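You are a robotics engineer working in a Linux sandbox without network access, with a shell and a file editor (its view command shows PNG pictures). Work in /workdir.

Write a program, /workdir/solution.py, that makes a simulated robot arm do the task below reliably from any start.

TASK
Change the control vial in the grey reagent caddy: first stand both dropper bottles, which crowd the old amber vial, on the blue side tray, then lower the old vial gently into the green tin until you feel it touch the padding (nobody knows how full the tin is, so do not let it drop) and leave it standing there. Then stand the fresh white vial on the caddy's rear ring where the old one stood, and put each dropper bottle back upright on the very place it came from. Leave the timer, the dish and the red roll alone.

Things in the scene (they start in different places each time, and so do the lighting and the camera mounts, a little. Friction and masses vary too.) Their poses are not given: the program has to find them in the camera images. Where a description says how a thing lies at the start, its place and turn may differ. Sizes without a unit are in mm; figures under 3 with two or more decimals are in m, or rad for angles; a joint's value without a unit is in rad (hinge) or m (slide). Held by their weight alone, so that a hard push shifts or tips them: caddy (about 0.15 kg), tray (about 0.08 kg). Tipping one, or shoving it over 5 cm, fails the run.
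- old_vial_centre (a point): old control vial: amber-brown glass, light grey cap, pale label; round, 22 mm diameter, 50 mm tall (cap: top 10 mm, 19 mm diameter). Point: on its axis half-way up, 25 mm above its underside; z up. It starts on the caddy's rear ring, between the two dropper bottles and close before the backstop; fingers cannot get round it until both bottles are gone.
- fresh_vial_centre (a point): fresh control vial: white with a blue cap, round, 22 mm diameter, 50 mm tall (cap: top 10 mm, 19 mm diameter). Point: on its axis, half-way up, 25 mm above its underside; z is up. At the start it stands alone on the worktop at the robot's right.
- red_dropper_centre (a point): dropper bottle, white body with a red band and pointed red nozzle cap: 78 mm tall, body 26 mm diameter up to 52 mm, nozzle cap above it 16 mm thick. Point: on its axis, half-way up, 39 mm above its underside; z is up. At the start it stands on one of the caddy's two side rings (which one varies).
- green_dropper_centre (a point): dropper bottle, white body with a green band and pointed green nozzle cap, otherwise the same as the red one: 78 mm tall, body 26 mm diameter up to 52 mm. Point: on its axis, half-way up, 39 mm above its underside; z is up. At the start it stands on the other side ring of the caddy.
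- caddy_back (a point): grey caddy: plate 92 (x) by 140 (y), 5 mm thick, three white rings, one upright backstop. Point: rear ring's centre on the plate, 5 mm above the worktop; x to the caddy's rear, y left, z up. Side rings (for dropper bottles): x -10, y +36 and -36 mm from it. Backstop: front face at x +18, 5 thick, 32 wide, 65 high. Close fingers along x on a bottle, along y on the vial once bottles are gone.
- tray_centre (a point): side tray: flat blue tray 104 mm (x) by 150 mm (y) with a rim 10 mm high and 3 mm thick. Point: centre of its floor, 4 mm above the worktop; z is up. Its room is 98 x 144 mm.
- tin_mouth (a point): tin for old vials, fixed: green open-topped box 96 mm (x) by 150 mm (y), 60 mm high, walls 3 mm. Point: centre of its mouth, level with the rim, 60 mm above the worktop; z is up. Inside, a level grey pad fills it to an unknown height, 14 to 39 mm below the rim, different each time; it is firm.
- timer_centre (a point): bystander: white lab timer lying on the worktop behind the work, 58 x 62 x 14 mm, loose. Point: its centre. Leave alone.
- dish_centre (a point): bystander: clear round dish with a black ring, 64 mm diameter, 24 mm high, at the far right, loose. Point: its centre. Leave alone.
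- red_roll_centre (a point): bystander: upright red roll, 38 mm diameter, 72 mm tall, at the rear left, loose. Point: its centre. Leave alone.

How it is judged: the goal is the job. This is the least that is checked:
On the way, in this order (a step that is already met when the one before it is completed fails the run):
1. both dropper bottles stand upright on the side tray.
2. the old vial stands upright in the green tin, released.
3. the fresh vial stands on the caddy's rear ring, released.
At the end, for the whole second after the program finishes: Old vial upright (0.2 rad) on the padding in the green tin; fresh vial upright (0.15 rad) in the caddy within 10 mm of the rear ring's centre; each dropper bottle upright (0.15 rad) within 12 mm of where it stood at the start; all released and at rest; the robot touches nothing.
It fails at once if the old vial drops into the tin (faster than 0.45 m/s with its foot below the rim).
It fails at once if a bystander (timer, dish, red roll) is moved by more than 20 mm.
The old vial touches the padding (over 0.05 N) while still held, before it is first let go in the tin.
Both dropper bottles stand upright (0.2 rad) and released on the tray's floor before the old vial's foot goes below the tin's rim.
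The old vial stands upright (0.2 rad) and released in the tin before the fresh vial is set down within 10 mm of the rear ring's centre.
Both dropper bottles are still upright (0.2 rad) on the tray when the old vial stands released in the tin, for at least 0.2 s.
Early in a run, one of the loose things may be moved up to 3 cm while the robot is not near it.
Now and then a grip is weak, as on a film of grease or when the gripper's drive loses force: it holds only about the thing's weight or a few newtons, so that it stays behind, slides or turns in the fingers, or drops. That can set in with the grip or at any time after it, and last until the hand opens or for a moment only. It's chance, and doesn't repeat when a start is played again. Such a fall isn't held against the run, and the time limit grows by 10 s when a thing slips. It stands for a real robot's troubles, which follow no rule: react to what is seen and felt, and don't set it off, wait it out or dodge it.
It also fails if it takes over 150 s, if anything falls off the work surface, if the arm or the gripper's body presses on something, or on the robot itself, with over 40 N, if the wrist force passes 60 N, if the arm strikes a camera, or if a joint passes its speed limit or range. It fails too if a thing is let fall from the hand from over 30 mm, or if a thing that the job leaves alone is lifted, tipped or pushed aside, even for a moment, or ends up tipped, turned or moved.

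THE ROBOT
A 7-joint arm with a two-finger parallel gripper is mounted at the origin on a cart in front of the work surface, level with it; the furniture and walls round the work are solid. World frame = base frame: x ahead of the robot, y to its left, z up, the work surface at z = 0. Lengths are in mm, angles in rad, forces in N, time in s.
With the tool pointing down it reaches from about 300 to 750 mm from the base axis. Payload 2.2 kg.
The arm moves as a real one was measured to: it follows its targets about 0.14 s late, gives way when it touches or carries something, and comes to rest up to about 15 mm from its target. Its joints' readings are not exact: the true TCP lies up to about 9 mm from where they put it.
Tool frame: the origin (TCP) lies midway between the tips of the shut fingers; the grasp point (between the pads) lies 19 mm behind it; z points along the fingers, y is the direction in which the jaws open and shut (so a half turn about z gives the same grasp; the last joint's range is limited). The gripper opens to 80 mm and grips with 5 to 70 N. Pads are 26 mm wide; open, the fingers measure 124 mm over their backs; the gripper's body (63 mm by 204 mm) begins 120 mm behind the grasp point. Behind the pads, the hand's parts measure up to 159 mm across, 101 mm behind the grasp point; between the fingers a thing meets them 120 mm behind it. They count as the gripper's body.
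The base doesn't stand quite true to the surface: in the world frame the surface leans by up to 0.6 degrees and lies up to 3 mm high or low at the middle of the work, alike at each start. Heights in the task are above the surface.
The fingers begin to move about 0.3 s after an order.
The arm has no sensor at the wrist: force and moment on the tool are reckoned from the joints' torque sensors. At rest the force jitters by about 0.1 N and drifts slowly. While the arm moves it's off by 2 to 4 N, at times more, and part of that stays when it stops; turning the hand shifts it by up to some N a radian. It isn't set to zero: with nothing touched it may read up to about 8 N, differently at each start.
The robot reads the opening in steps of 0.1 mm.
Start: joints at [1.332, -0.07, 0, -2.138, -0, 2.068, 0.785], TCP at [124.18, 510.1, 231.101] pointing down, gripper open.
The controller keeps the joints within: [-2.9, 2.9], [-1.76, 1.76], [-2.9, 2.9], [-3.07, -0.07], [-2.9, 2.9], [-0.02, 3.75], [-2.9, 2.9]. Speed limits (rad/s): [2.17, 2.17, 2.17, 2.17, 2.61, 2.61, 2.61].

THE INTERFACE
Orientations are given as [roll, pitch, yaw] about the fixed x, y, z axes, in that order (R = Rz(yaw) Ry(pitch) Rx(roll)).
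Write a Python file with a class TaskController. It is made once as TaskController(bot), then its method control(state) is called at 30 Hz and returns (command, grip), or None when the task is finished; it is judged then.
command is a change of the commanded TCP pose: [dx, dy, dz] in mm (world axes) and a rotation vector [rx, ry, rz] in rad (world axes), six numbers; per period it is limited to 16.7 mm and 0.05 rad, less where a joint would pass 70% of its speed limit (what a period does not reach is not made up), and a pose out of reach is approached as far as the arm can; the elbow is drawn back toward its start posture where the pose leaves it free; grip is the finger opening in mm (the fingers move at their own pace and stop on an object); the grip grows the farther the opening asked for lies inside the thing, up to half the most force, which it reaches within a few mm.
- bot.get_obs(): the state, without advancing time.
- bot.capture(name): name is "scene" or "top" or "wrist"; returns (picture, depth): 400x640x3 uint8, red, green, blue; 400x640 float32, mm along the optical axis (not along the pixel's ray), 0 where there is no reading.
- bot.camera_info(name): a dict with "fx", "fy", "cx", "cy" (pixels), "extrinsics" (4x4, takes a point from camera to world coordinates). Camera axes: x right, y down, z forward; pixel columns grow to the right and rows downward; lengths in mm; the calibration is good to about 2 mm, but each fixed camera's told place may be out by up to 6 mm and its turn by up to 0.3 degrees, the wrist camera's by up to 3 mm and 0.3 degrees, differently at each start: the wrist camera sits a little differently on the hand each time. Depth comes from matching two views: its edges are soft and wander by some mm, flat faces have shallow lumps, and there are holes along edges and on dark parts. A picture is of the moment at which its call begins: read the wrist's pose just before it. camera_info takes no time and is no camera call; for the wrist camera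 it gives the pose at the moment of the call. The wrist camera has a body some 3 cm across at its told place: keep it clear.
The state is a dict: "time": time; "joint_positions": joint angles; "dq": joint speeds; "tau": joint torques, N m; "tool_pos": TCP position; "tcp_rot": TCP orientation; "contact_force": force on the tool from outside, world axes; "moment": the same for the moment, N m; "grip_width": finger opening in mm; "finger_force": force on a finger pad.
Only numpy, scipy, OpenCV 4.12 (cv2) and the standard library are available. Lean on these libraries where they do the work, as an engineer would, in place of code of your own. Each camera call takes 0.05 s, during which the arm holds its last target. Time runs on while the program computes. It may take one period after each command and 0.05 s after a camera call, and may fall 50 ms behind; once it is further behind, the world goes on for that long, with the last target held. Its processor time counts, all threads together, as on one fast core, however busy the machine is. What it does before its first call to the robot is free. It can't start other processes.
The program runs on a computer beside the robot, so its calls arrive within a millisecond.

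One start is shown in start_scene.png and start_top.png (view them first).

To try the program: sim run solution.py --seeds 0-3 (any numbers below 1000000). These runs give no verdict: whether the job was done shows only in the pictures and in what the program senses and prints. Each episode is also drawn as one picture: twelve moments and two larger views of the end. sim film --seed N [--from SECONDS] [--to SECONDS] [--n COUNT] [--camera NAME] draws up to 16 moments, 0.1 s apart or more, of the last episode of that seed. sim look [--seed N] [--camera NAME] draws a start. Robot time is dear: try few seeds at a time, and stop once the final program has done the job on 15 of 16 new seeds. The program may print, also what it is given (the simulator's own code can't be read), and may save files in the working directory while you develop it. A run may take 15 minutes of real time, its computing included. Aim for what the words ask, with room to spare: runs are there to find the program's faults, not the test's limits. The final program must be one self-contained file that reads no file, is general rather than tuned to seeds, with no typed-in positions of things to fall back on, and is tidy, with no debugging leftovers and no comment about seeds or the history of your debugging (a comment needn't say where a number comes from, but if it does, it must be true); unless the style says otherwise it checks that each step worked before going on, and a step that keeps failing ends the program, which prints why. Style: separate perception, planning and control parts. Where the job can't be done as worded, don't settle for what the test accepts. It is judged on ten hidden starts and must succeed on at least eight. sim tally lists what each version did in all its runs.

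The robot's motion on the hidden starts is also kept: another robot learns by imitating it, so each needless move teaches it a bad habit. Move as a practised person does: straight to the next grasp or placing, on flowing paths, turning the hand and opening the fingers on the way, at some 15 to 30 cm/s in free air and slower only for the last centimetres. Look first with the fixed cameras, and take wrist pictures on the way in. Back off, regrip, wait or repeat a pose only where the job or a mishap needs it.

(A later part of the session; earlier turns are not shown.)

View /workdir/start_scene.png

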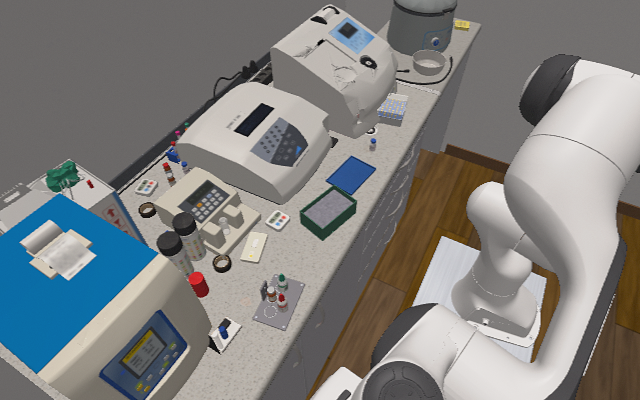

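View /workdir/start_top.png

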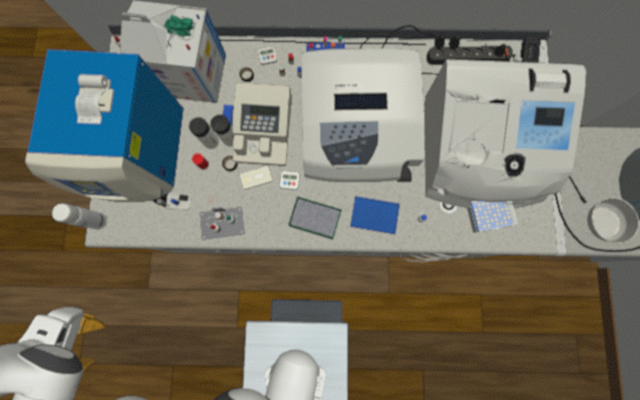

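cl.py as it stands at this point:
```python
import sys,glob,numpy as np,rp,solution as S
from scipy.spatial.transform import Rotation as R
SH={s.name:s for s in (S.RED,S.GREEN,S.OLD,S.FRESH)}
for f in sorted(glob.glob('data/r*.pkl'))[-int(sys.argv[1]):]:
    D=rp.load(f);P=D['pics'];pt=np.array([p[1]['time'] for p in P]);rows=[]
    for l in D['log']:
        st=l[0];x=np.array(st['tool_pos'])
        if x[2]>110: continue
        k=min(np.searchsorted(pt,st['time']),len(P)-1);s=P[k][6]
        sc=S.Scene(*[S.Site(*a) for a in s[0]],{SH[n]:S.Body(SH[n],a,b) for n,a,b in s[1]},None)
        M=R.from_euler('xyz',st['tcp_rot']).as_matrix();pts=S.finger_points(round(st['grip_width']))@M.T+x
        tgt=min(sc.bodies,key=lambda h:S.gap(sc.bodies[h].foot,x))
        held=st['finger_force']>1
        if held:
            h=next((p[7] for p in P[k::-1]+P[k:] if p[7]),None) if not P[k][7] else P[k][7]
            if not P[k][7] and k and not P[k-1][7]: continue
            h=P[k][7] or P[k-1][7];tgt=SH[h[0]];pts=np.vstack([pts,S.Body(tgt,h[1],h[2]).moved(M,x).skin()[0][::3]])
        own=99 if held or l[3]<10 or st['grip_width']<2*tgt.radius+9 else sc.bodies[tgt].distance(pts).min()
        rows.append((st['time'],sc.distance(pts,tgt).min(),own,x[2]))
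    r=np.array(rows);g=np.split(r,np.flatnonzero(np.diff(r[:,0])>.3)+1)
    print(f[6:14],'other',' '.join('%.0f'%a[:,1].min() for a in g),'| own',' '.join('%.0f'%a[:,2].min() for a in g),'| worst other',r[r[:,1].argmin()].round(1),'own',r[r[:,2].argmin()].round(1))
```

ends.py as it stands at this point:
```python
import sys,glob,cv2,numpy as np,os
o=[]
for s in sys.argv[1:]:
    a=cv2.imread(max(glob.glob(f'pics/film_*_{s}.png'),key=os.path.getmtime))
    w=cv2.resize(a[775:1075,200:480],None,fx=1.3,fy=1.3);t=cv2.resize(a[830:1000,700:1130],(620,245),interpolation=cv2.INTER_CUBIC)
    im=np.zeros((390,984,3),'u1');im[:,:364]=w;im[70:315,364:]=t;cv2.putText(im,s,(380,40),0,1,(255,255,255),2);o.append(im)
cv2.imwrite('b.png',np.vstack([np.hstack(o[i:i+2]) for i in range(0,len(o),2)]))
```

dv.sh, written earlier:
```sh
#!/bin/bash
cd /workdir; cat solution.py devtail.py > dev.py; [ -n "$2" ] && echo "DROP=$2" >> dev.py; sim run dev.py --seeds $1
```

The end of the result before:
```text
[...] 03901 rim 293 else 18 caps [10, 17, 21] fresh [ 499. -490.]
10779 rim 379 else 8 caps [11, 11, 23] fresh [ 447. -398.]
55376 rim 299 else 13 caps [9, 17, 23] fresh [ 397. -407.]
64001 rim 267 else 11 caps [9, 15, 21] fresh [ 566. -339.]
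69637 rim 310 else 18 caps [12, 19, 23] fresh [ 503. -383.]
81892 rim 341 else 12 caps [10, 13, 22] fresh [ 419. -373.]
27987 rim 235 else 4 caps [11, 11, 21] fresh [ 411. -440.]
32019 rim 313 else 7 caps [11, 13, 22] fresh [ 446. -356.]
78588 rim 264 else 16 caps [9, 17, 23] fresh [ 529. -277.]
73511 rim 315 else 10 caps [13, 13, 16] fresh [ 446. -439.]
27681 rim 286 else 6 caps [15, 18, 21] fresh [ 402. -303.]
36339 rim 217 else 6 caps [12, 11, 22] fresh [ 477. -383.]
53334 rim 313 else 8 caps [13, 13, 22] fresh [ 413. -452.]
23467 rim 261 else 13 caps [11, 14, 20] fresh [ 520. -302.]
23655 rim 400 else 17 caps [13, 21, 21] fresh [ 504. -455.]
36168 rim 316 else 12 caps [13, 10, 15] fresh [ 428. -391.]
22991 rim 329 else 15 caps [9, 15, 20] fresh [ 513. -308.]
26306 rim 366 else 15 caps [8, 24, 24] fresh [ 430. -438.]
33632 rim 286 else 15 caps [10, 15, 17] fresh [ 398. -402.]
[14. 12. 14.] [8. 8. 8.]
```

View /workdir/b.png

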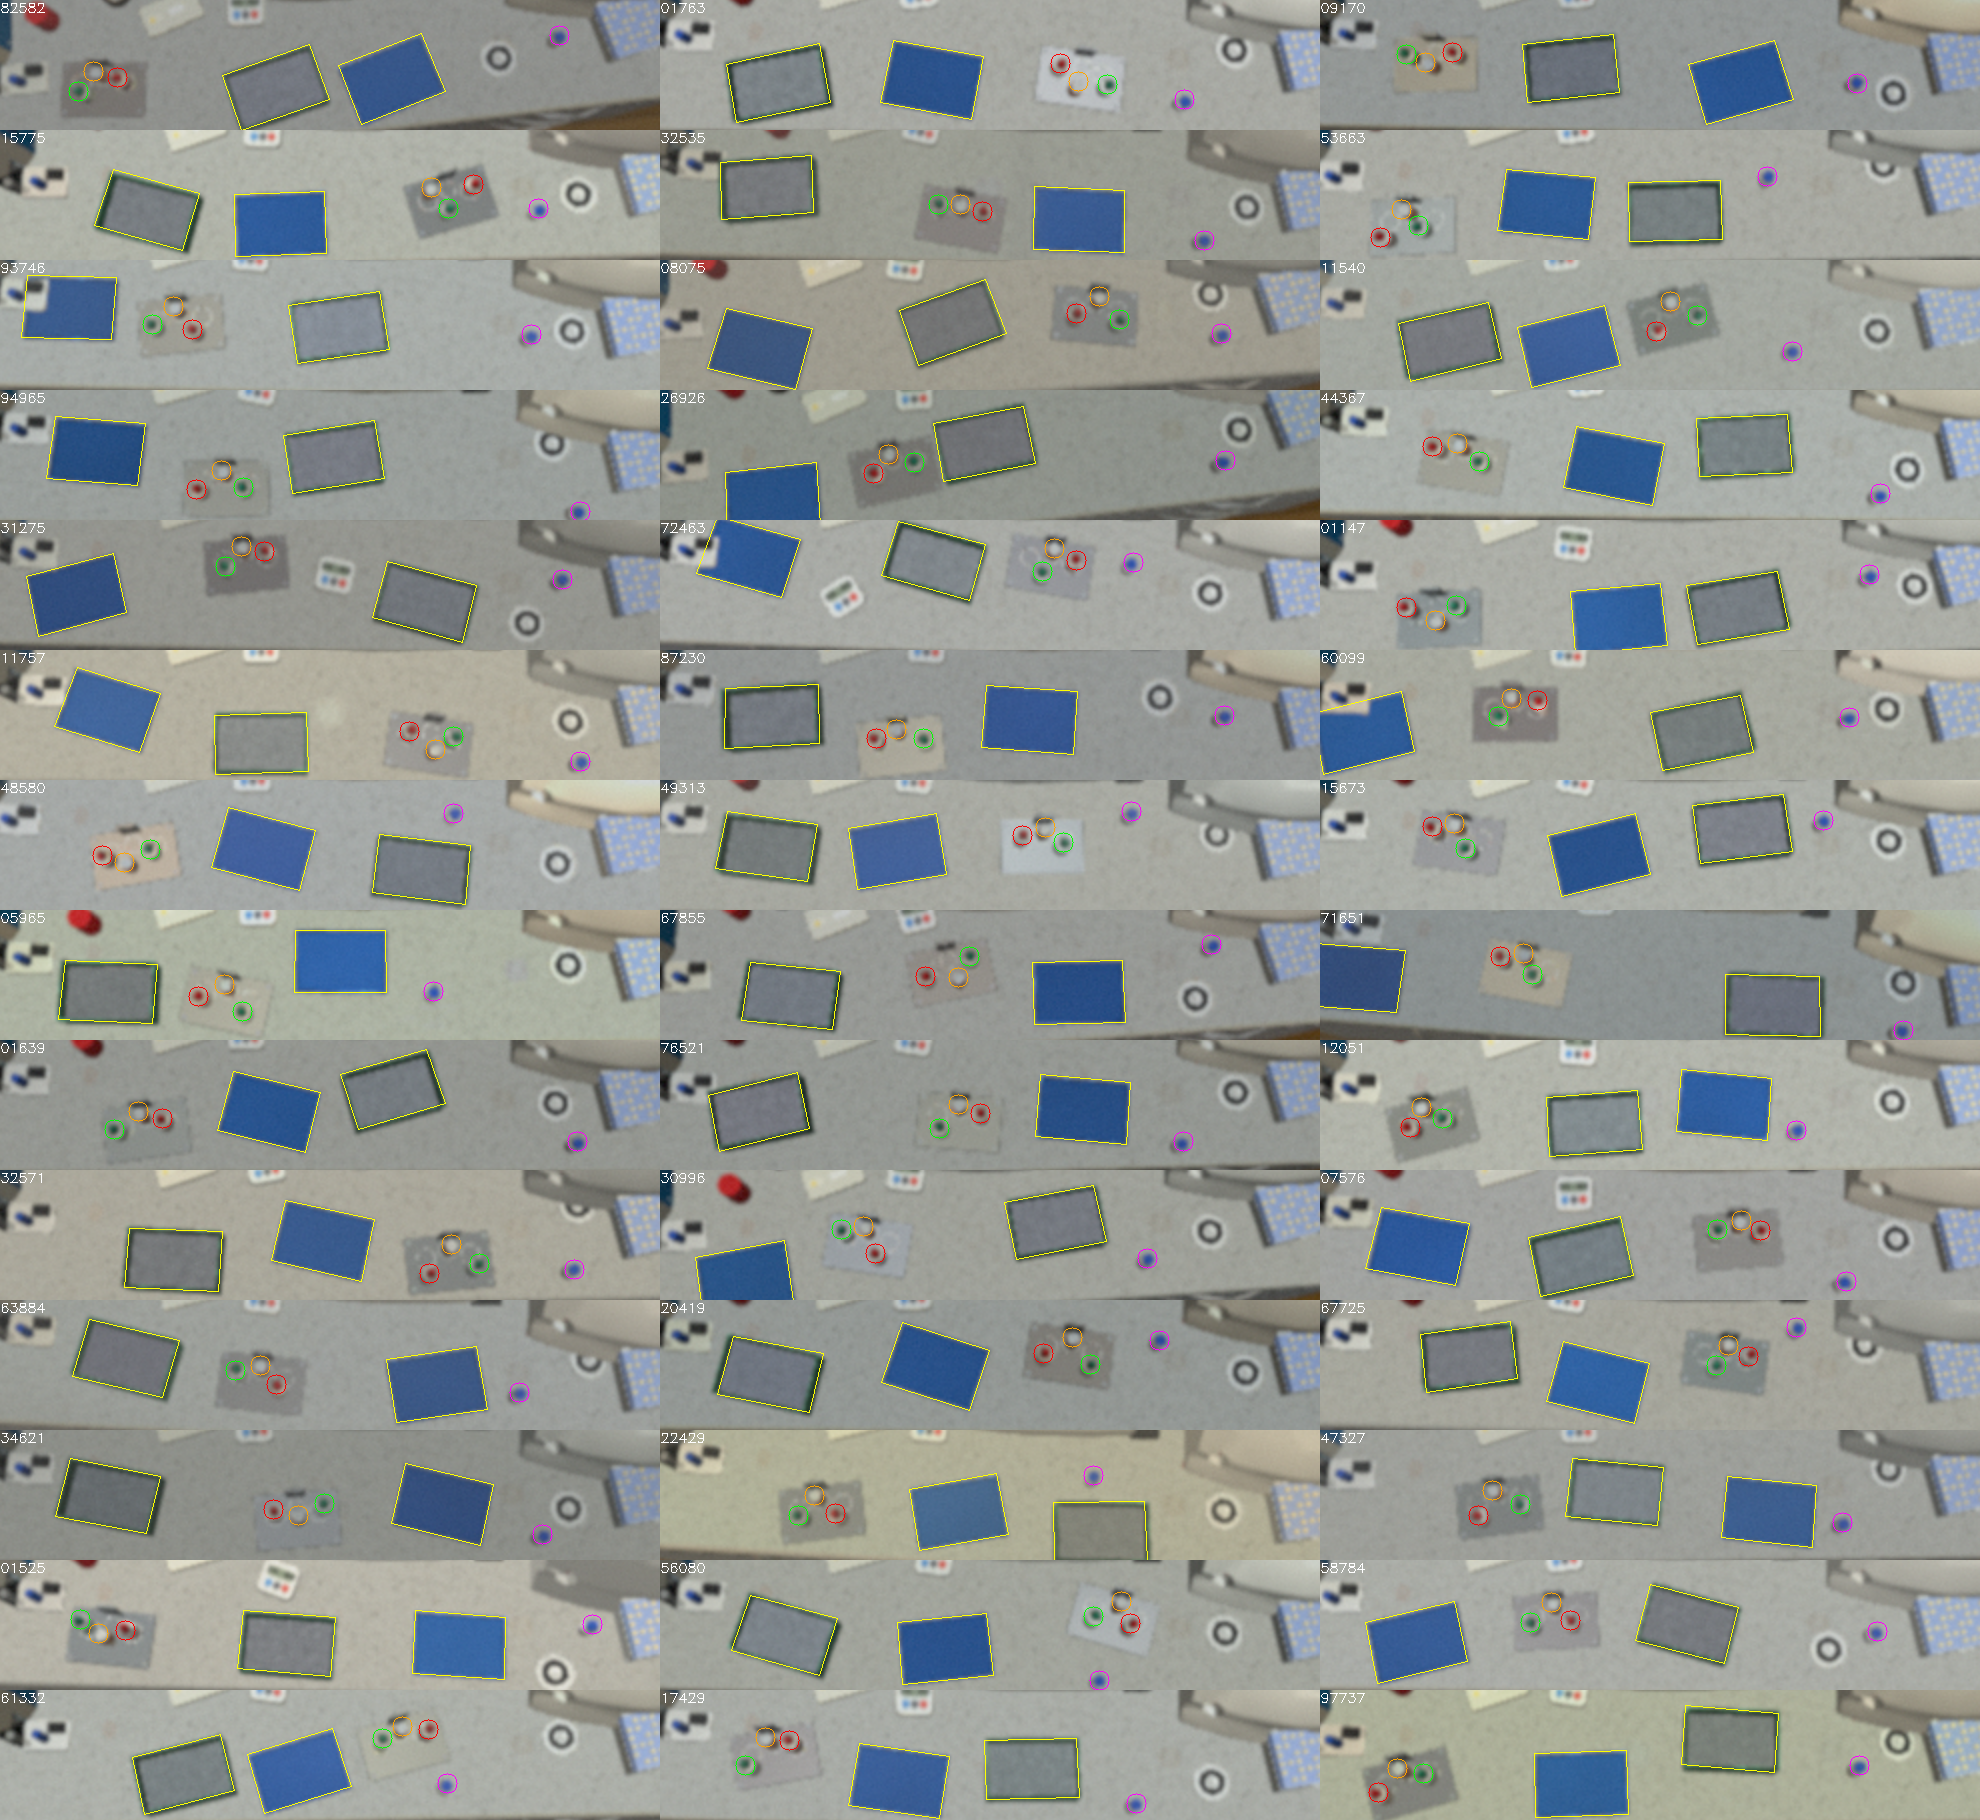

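```bash
cd /workdir && python3 - <<'E'
import glob,cv2,numpy as np,pickle,os
F={s:cv2.resize(cv2.imread(max(glob.glob(f'pics/film_*_{s}.png'),key=os.path.getmtime))[675:,600:],(640,480),interpolation=cv2.INTER_AREA) for s in range(300,340)}
for n in ('22429','15673','72463','93746','71651'):
    st,d=pickle.load(open(glob.glob(f'sv/*{n}.pkl')[0],'rb'));T=d[0][2][150:245,170:480,::-1].copy()
    r=sorted(((max(cv2.matchTemplate(cv2.resize(a,None,fx=k,fy=k),T,cv2.TM_CCOEFF_NORMED).max() for k in (.83,.9,1)),s) for s,a in F.items()),reverse=True)[:2];print(n,r)
E
```

```text
Traceback (most recent call last):
  File "<stdin>", line 2, in <module>
ValueError: max() iterable argument is empty
```

```bash
cd /workdir && ls pics | grep '_3[0-3][0-9]' | head -3; ls sv | cat -n | grep '22429\|15673\|72463\|93746\|71651'; sim tally | tail -8
```

```text
     7	3464793746.pkl
    14	3465872463.pkl
    21	3466515673.pkl
    24	3466971651.pkl
    35	3468622429.pkl
version 18, dev.py: 3 runs, on seeds 20-22; peak wrist force 22 N, highest fall 5 mm, largest shift of a thing to be left alone 3 mm
version 19, dev.py: 4 runs, on seeds 22-25; peak wrist force 6 N, highest fall 0 mm, largest shift of a thing to be left alone 3 mm
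version 20, dev.py: 3 runs, on seeds 26-28; peak wrist force 6 N, highest fall 0 mm, largest shift of a thing to be left alone 2 mm
version 21, dev.py: 1 runs, on seeds 22; peak wrist force 22 N, highest fall 0 mm, largest shift of a thing to be left alone 572 mm
version 22, solution.py: 4 runs, on seeds 100-103; peak wrist force 6 N, highest fall 0 mm, largest shift of a thing to be left alone 3 mm
version 23, solution.py: 8 runs, on seeds 200-207; peak wrist force 6 N, highest fall 0 mm, largest shift of a thing to be left alone 3 mm
version 24, cap2.py: 41 runs, on seeds 206,300-339; peak wrist force 0 N, highest fall 0 mm, largest shift of a thing to be left alone 0 mm
The program as it stands hasn't run.
```

```bash
cd /workdir && for s in $(seq 303 336); do echo -n "$s "; sim look --seed $s --camera top; done > looks.txt; head -2 looks.txt; python3 - <<'E'
import glob,cv2,numpy as np,pickle,re
F={int(l.split()[0]):cv2.resize(cv2.imread(re.search(r'/\S+png',l).group()),(160,100),interpolation=cv2.INTER_AREA).astype(float) for l in open('looks.txt') if 'png' in l}
for n in ('22429','15673','72463','93746','71651'):
    st,d=pickle.load(open(glob.glob(f'sv/*{n}.pkl')[0],'rb'));T=cv2.resize(d[0][2][...,::-1],(160,100),interpolation=cv2.INTER_AREA)
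    print(n,sorted((round(np.corrcoef(a.ravel(),T.ravel())[0,1],3),s) for s,a in F.items())[-2:])
E
```

```text
303 picture: /workdir/pics/look_1.png
304 picture: /workdir/pics/look_2.png
22429 [(np.float64(0.86), 313), (np.float64(1.0), 333)]
15673 [(np.float64(0.92), 330), (np.float64(1.0), 319)]
72463 [(np.float64(0.93), 311), (np.float64(1.0), 313)]
93746 [(np.float64(0.943), 331), (np.float64(1.0), 306)]
71651 [(np.float64(0.824), 333), (np.float64(1.0), 322)]
```

```bash
cd /workdir && for s in 206 333 319 313; do ./dv.sh $s | grep -v drawn; done; python3 sm.py 4; python3 cl.py 4
```

```text
seed 206: ran (44.8 s, 0.2 s of it while the program computed)
  peaks (forces smoothed over 0.04 s; joint_speed as a share of its limit): {'wrist_N': 5.57, 'joint_speed': 0.46}
  printed:
    done after 43.4 s: everything stands in its place
    /workdir/data/r35090826.pkl
1 run
seed 333: ran (37.01 s, 0.21 s of it while the program computed)
  peaks (forces smoothed over 0.04 s; joint_speed as a share of its limit): {'wrist_N': 5.34, 'joint_speed': 0.56}
  printed:
    done after 35.6 s: everything stands in its place
    /workdir/data/r35147859.pkl
1 run
seed 319: ran (38.76 s, 0.19 s of it while the program computed)
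  peaks (forces smoothed over 0.04 s; joint_speed as a share of its limit): {'wrist_N': 5.13, 'joint_speed': 0.48}
  printed:
    done after 37.4 s: everything stands in its place
    /workdir/data/r35210468.pkl
1 run
seed 313: ran (44.93 s, 0.25 s of it while the program computed)
  peaks (forces smoothed over 0.04 s; joint_speed as a share of its limit): {'wrist_N': 6.52, 'joint_speed': 0.47}
  printed:
    done after 43.5 s: everything stands in its place
    /workdir/data/r35273185.pkl
1 run
data/r35090826.pkl T 43.4 vmax 292 lat<85 4.8@29.3 ez 3.0 stall 0.20 rooms [10.8, 22.0, 6.5, 27.9, 9.3, 21.3, 33.8, 5.9, 14.5, 10.7, 23.1, 6.9] detours []
    homes {'red': [-19.4, -502.4], 'green': [-32.2, 23.5], 'old': [-0.7, 0.2]} end err {'red': [7.2, 464.5], 'green': [1.3, -2.3], 'fresh': [3.3, 0.9]}
data/r35147859.pkl T 35.6 vmax 301 lat<85 4.1@2.8 ez 3.2 stall 0.17 rooms [8.6, 27.5, 5.7, 29.2, 9.4, 24.5, 19.9, 10.4, 12.9, 11.7, 26.9, 7.5] detours []
    homes {'red': [-67.7, -249.5], 'green': [-31.3, 30.5], 'old': [-1.1, 0.9]} end err {'red': [29.1, 219.4], 'green': [-0.8, -2.3], 'fresh': [0.2, -1.8]}
data/r35210468.pkl T 37.3 vmax 297 lat<85 4.6@21.7 ez 3.4 stall 0.23 rooms [8.4, 20.2, 7.4, 25.8, 8.8, 23.1, 10.7, 9.1, 10.6, 10.1, 21.1, 6.4] detours []
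    homes {'red': [-10.5, 36.3], 'green': [0.4, -265.4], 'old': [-0.4, 0.3]} end err {'red': [-0.5, -2.1], 'green': [-37.9, 240.0], 'fresh': [1.7, 0.2]}
    WEAK 23.62-25.32 min 3.2 n=49
data/r35273185.pkl T 43.5 vmax 298 lat<85 4.0@9.1 ez 4.7 stall 0.17 rooms [10.4, 14.7, 6.7, 13.9, 8.4, 26.2, 43.2, 7.8, 17.3, 11.6, 14.6, 6.8] detours []
    homes {'red': [-12.3, -35.6], 'green': [-43.4, 14.2], 'old': [1.6, 0.9]} end err {'red': [-1.3, 0.7], 'green': [-1.4, 0.1], 'fresh': [-2.6, 0.2]}
35090826 other 9 23 5 26 5 23 175 2 13 10 22 6 | own 7 4 6 4 7 4 6 4 7 3 6 4 | worst other [29.3  1.6  5.4 40. ] own [36.  12.   3.4 27.1]
35147859 other 8 27 6 27 5 25 19 4 12 12 25 7 | own 6 4 8 4 7 5 8 4 6 4 6 4 | worst other [23.3  3.8 99.  83.2] own [34.9  7.5  3.8 39. ]
35210468 other 8 22 6 26 5 25 11 5 9 9 20 5 | own 7 4 6 4 7 5 8 5 7 4 7 4 | worst other [24.5  4.5 99.  74.4] own [36.7  6.5  3.6 38.3]
35273185 other 9 17 7 7 5 26 62 6 18 10 7 6 | own 7 4 8 4 8 4 7 5 7 3 6 4 | worst other [19.6  4.6 99.  34.5] own [35.6 10.5  3.1 38.5]
```

```bash
cd /workdir && python3 -m pyflakes solution.py; awk 'length>120{print FNR": "length}' solution.py; md5sum solution.py; for r in 500-503 504-507; do sim run solution.py --seeds $r | grep -v "drawn\|printed"; done; python3 ends.py $(seq 500 507); sim tally | tail -3
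```

View /workdir/b.png

```text
1ec1937f84417ae28192115bfac92ee2  solution.py
seed 500: ran (48.05 s, 0.15 s of it while the program computed)
  peaks (forces smoothed over 0.04 s; joint_speed as a share of its limit): {'wrist_N': 5.73, 'joint_speed': 0.44}
    done after 46.8 s: everything stands in its place
seed 501: ran (38.88 s, 0.12 s of it while the program computed)
  peaks (forces smoothed over 0.04 s; joint_speed as a share of its limit): {'wrist_N': 10.79, 'joint_speed': 0.71}
    done after 37.6 s: everything stands in its place
seed 502: ran (42.39 s, 0.19 s of it while the program computed)
  peaks (forces smoothed over 0.04 s; joint_speed as a share of its limit): {'wrist_N': 5.94, 'joint_speed': 0.55}
    done after 41.1 s: everything stands in its place
seed 503: ran (39.75 s, 0.12 s of it while the program computed)
  peaks (forces smoothed over 0.04 s; joint_speed as a share of its limit): {'wrist_N': 5.2, 'joint_speed': 0.51}
    done after 38.5 s: everything stands in its place
4 run
seed 504: ran (44.0 s, 0.13 s of it while the program computed)
  peaks (forces smoothed over 0.04 s; joint_speed as a share of its limit): {'wrist_N': 4.84, 'joint_speed': 0.58}
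    done after 42.7 s: everything stands in its place
seed 505: ran (46.7 s, 0.17 s of it while the program computed)
  peaks (forces smoothed over 0.04 s; joint_speed as a share of its limit): {'wrist_N': 5.72, 'joint_speed': 0.51}
    done after 45.4 s: everything stands in its place
seed 506: ran (39.77 s, 0.13 s of it while the program computed)
  peaks (forces smoothed over 0.04 s; joint_speed as a share of its limit): {'wrist_N': 6.08, 'joint_speed': 0.46}
    done after 38.5 s: everything stands in its place
seed 507: ran (42.04 s, 0.19 s of it while the program computed)
  peaks (forces smoothed over 0.04 s; joint_speed as a share of its limit): {'wrist_N': 5.64, 'joint_speed': 0.47}
    done after 40.7 s: everything stands in its place
4 run
version 24, cap2.py: 41 runs, on seeds 206,300-339; peak wrist force 0 N, highest fall 0 mm, largest shift of a thing to be left alone 0 mm
version 25, dev.py: 4 runs, on seeds 206,313,319,333; peak wrist force 6 N, highest fall 0 mm, largest shift of a thing to be left alone 3 mm
version 26, solution.py as it stands: 8 runs, on seeds 500-507; peak wrist force 11 N, highest fall 0 mm, largest shift of a thing to be left alone 5 mm
```

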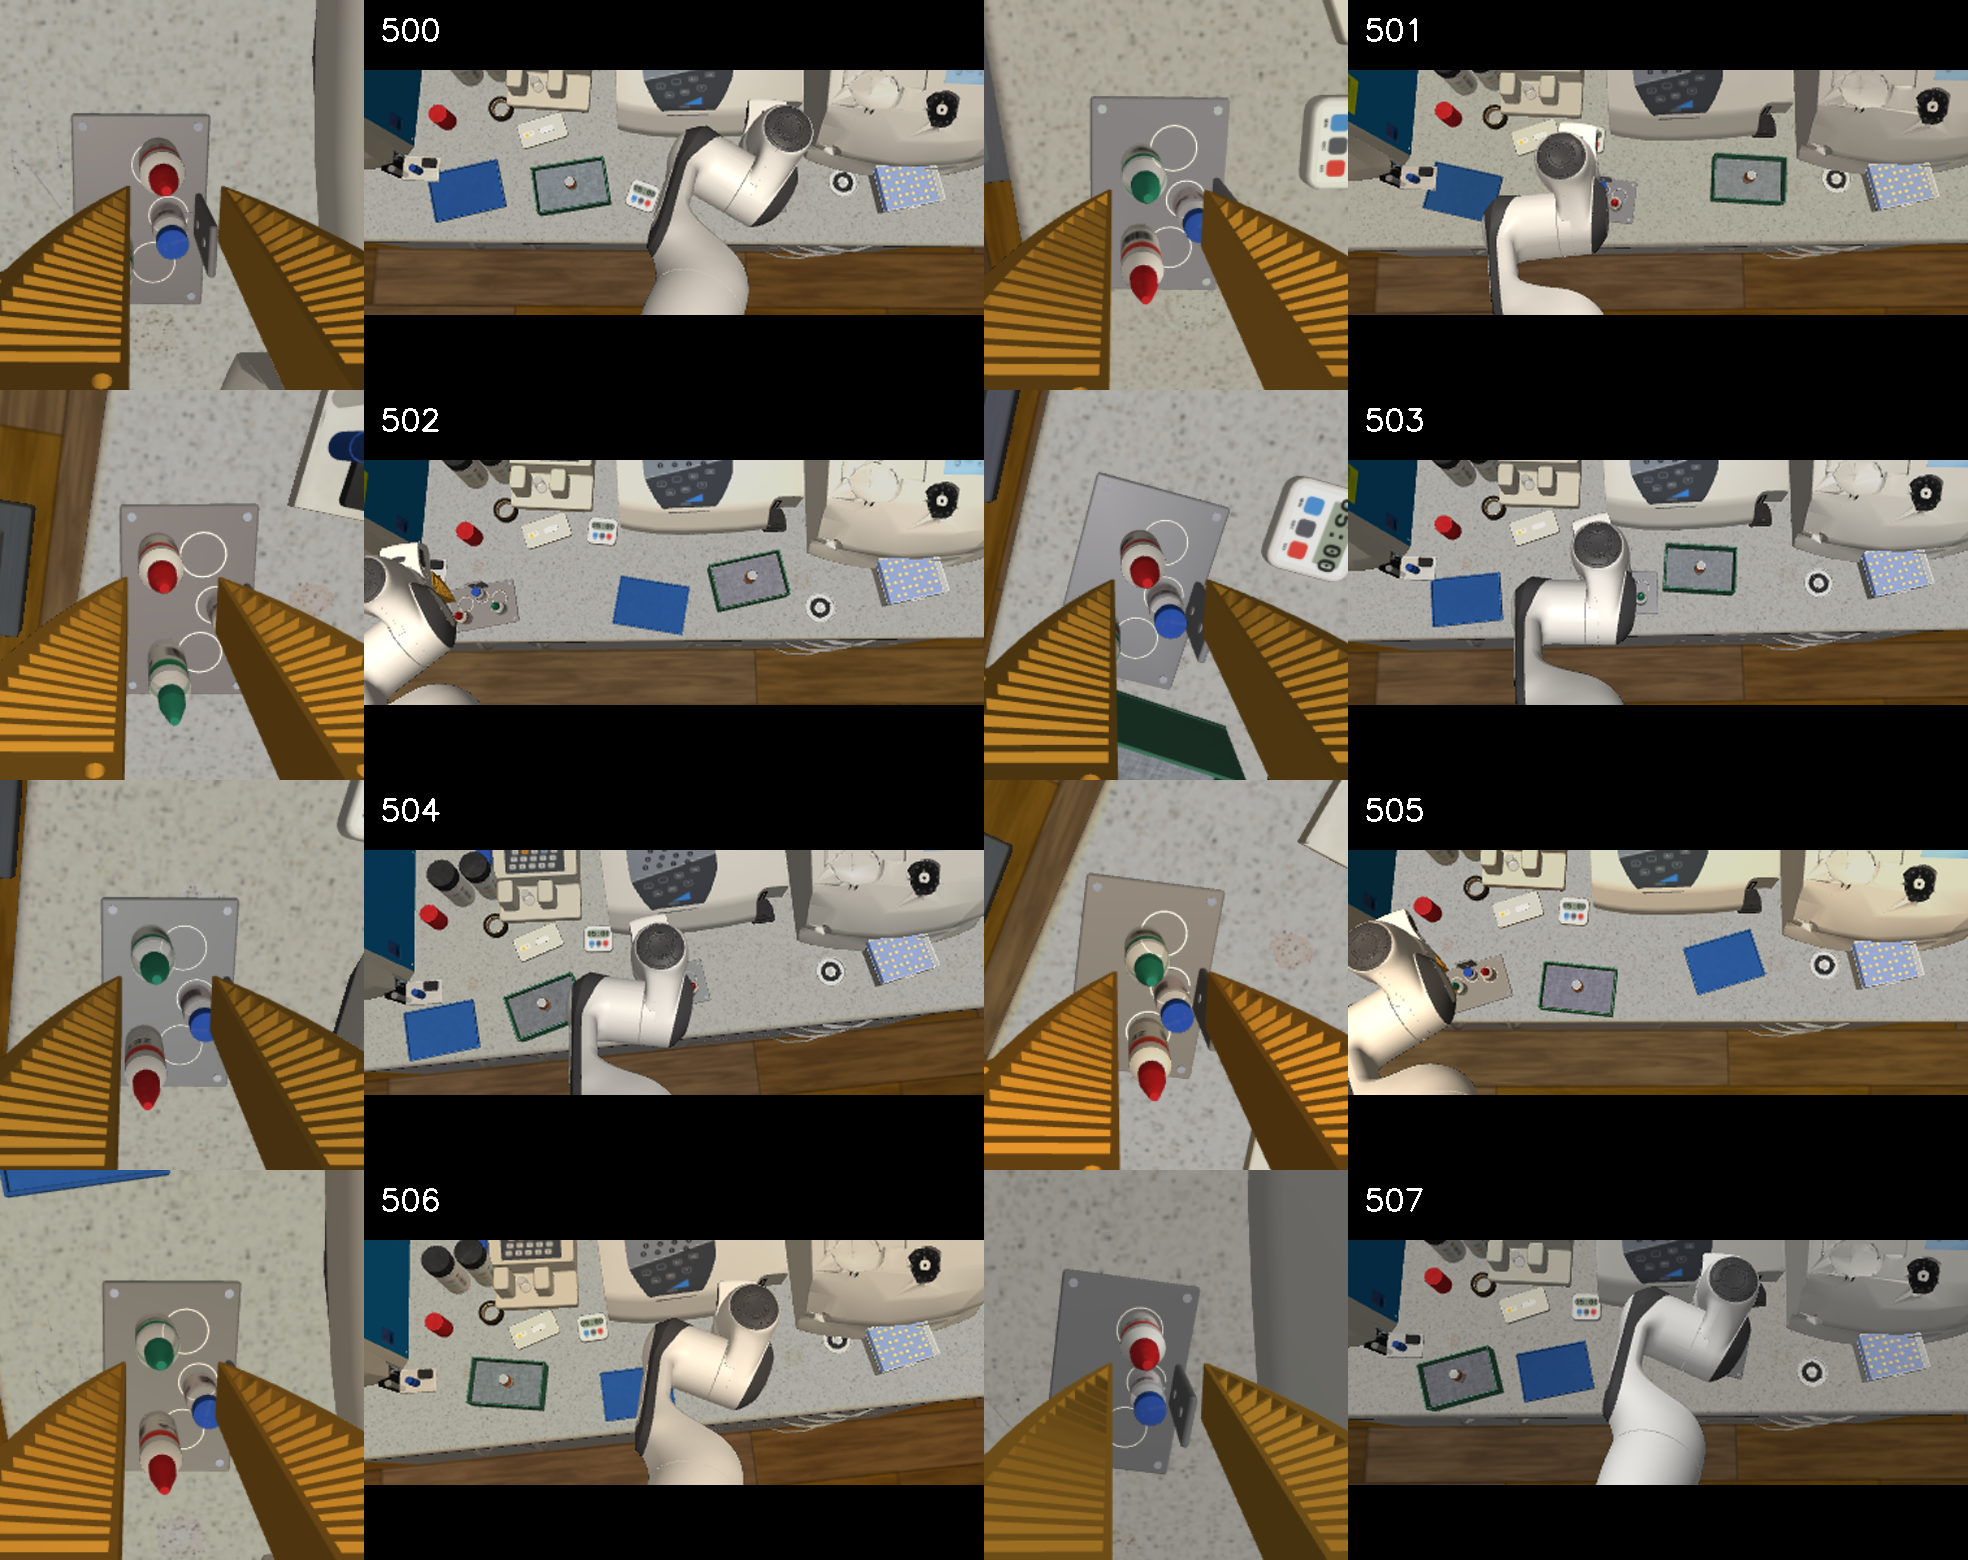

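```bash
cd /workdir && for r in 508-511 512-515; do sim run solution.py --seeds $r | grep -v "drawn\|printed"; done; python3 ends.py $(seq 508 515); sim tally | tail -1; sim film --seed 501 --from 3 --to 37 --n 16 --camera wrist; cp $(ls -t pics/part_*_501.png | head -1) a.png
```

View /workdir/b.png

View /workdir/a.png

```text
seed 508: ran (40.97 s, 0.13 s of it while the program computed)
  peaks (forces smoothed over 0.04 s; joint_speed as a share of its limit): {'wrist_N': 5.53, 'joint_speed': 0.47}
    done after 39.7 s: everything stands in its place
seed 509: ran (36.8 s, 0.13 s of it while the program computed)
  peaks (forces smoothed over 0.04 s; joint_speed as a share of its limit): {'wrist_N': 5.05, 'joint_speed': 0.46}
    done after 35.5 s: everything stands in its place
seed 510: ran (44.07 s, 0.13 s of it while the program computed)
  peaks (forces smoothed over 0.04 s; joint_speed as a share of its limit): {'wrist_N': 3.95, 'joint_speed': 0.47}
    done after 42.8 s: everything stands in its place
seed 511: ran (39.31 s, 0.16 s of it while the program computed)
  peaks (forces smoothed over 0.04 s; joint_speed as a share of its limit): {'wrist_N': 5.74, 'joint_speed': 0.47}
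    done after 38.0 s: everything stands in its place
4 run
seed 512: ran (37.72 s, 0.12 s of it while the program computed)
  peaks (forces smoothed over 0.04 s; joint_speed as a share of its limit): {'wrist_N': 5.16, 'joint_speed': 0.63}
    done after 36.4 s: everything stands in its place
seed 513: ran (39.15 s, 0.13 s of it while the program computed)
  peaks (forces smoothed over 0.04 s; joint_speed as a share of its limit): {'wrist_N': 5.62, 'joint_speed': 0.47}
    done after 37.9 s: everything stands in its place
seed 514: ran (42.43 s, 0.12 s of it while the program computed)
  peaks (forces smoothed over 0.04 s; joint_speed as a share of its limit): {'wrist_N': 5.55, 'joint_speed': 0.48}
    done after 41.1 s: everything stands in its place
seed 515: ran (49.94 s, 0.14 s of it while the program computed)
  peaks (forces smoothed over 0.04 s; joint_speed as a share of its limit): {'wrist_N': 6.3, 'joint_speed': 0.68}
    done after 48.6 s: everything stands in its place
4 run
version 26, solution.py as it stands: 16 runs, on seeds 500-515; peak wrist force 11 N, highest fall 0 mm, largest shift of a thing to be left alone 5 mm
picture: /workdir/pics/part_12_501.png
```

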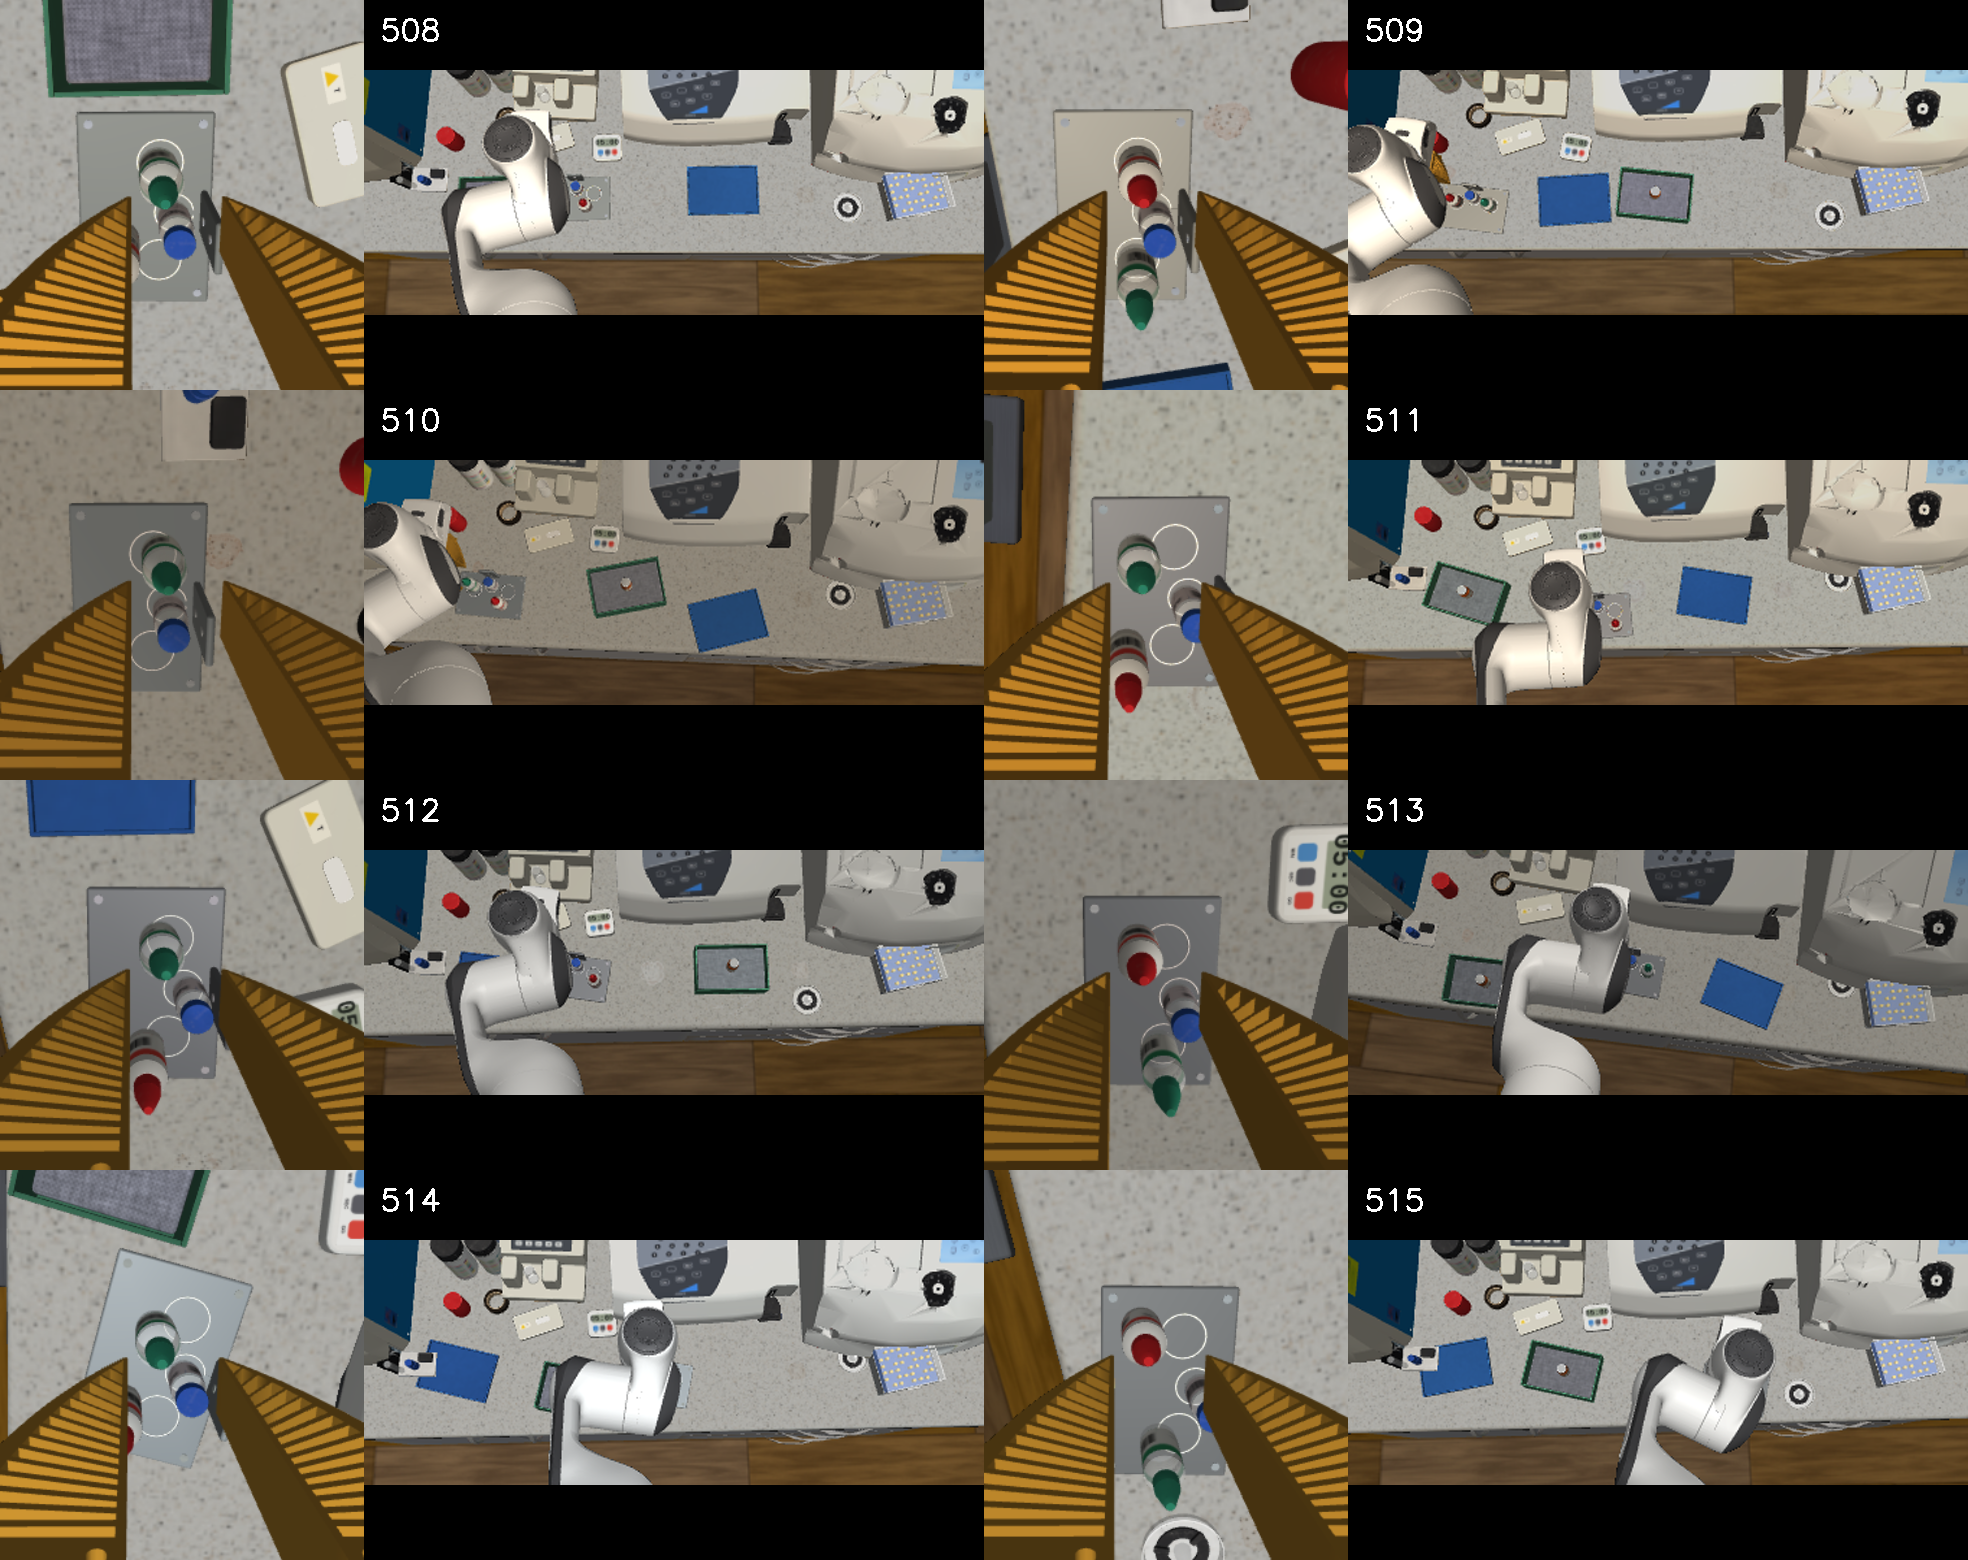

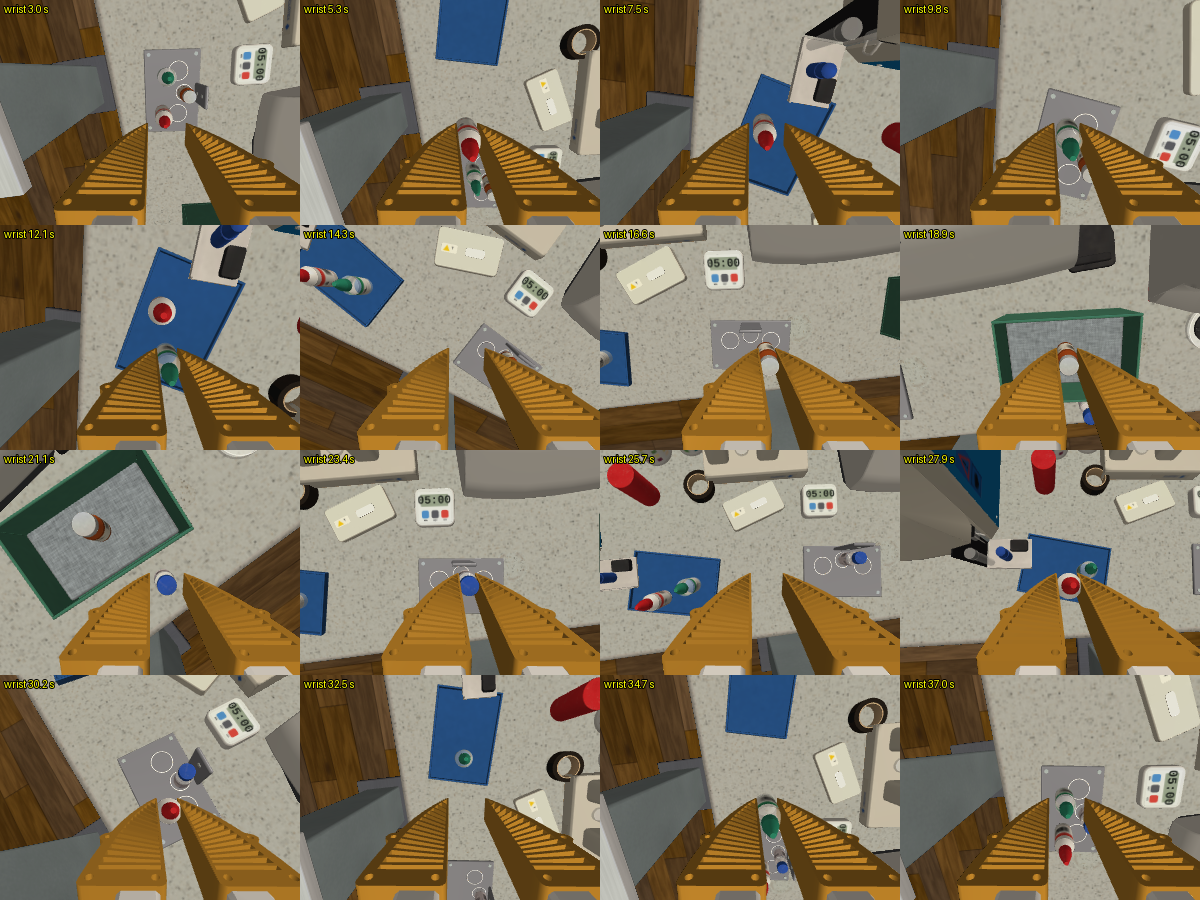

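```bash
cd /workdir && md5sum solution.py; grep -n "^import\|^from\|open(" solution.py; sim tally | cut -c1-190
```

```text
1ec1937f84417ae28192115bfac92ee2  solution.py
7:from collections import deque, namedtuple
8:from dataclasses import dataclass
9:from functools import lru_cache
10:from itertools import product
12:import cv2
13:import numpy as np
14:from scipy import ndimage
15:from scipy.optimize import least_squares
16:from scipy.spatial import cKDTree
17:from scipy.spatial.transform import Rotation
versions 1-14: 50 runs
version 15, dev.py: 3 runs, on seeds 11,16-17; peak wrist force 7 N, highest fall 0 mm, largest shift of a thing to be left alone 2 mm
version 16, dev.py: 1 runs, on seeds 18; peak wrist force 8 N, highest fall 0 mm, largest shift of a thing to be left alone 2 mm
version 17, dev.py: 1 runs, on seeds 19; peak wrist force 7 N, highest fall 0 mm, largest shift of a thing to be left alone 2 mm
version 18, dev.py: 3 runs, on seeds 20-22; peak wrist force 22 N, highest fall 5 mm, largest shift of a thing to be left alone 3 mm
version 19, dev.py: 4 runs, on seeds 22-25; peak wrist force 6 N, highest fall 0 mm, largest shift of a thing to be left alone 3 mm
version 20, dev.py: 3 runs, on seeds 26-28; peak wrist force 6 N, highest fall 0 mm, largest shift of a thing to be left alone 2 mm
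version 21, dev.py: 1 runs, on seeds 22; peak wrist force 22 N, highest fall 0 mm, largest shift of a thing to be left alone 572 mm
version 22, solution.py: 4 runs, on seeds 100-103; peak wrist force 6 N, highest fall 0 mm, largest shift of a thing to be left alone 3 mm
version 23, solution.py: 8 runs, on seeds 200-207; peak wrist force 6 N, highest fall 0 mm, largest shift of a thing to be left alone 3 mm
version 24, cap2.py: 41 runs, on seeds 206,300-339; peak wrist force 0 N, highest fall 0 mm, largest shift of a thing to be left alone 0 mm
version 25, dev.py: 4 runs, on seeds 206,313,319,333; peak wrist force 6 N, highest fall 0 mm, largest shift of a thing to be left alone 3 mm
version 26, solution.py as it stands: 16 runs, on seeds 500-515; peak wrist force 11 N, highest fall 0 mm, largest shift of a thing to be left alone 5 mm
```

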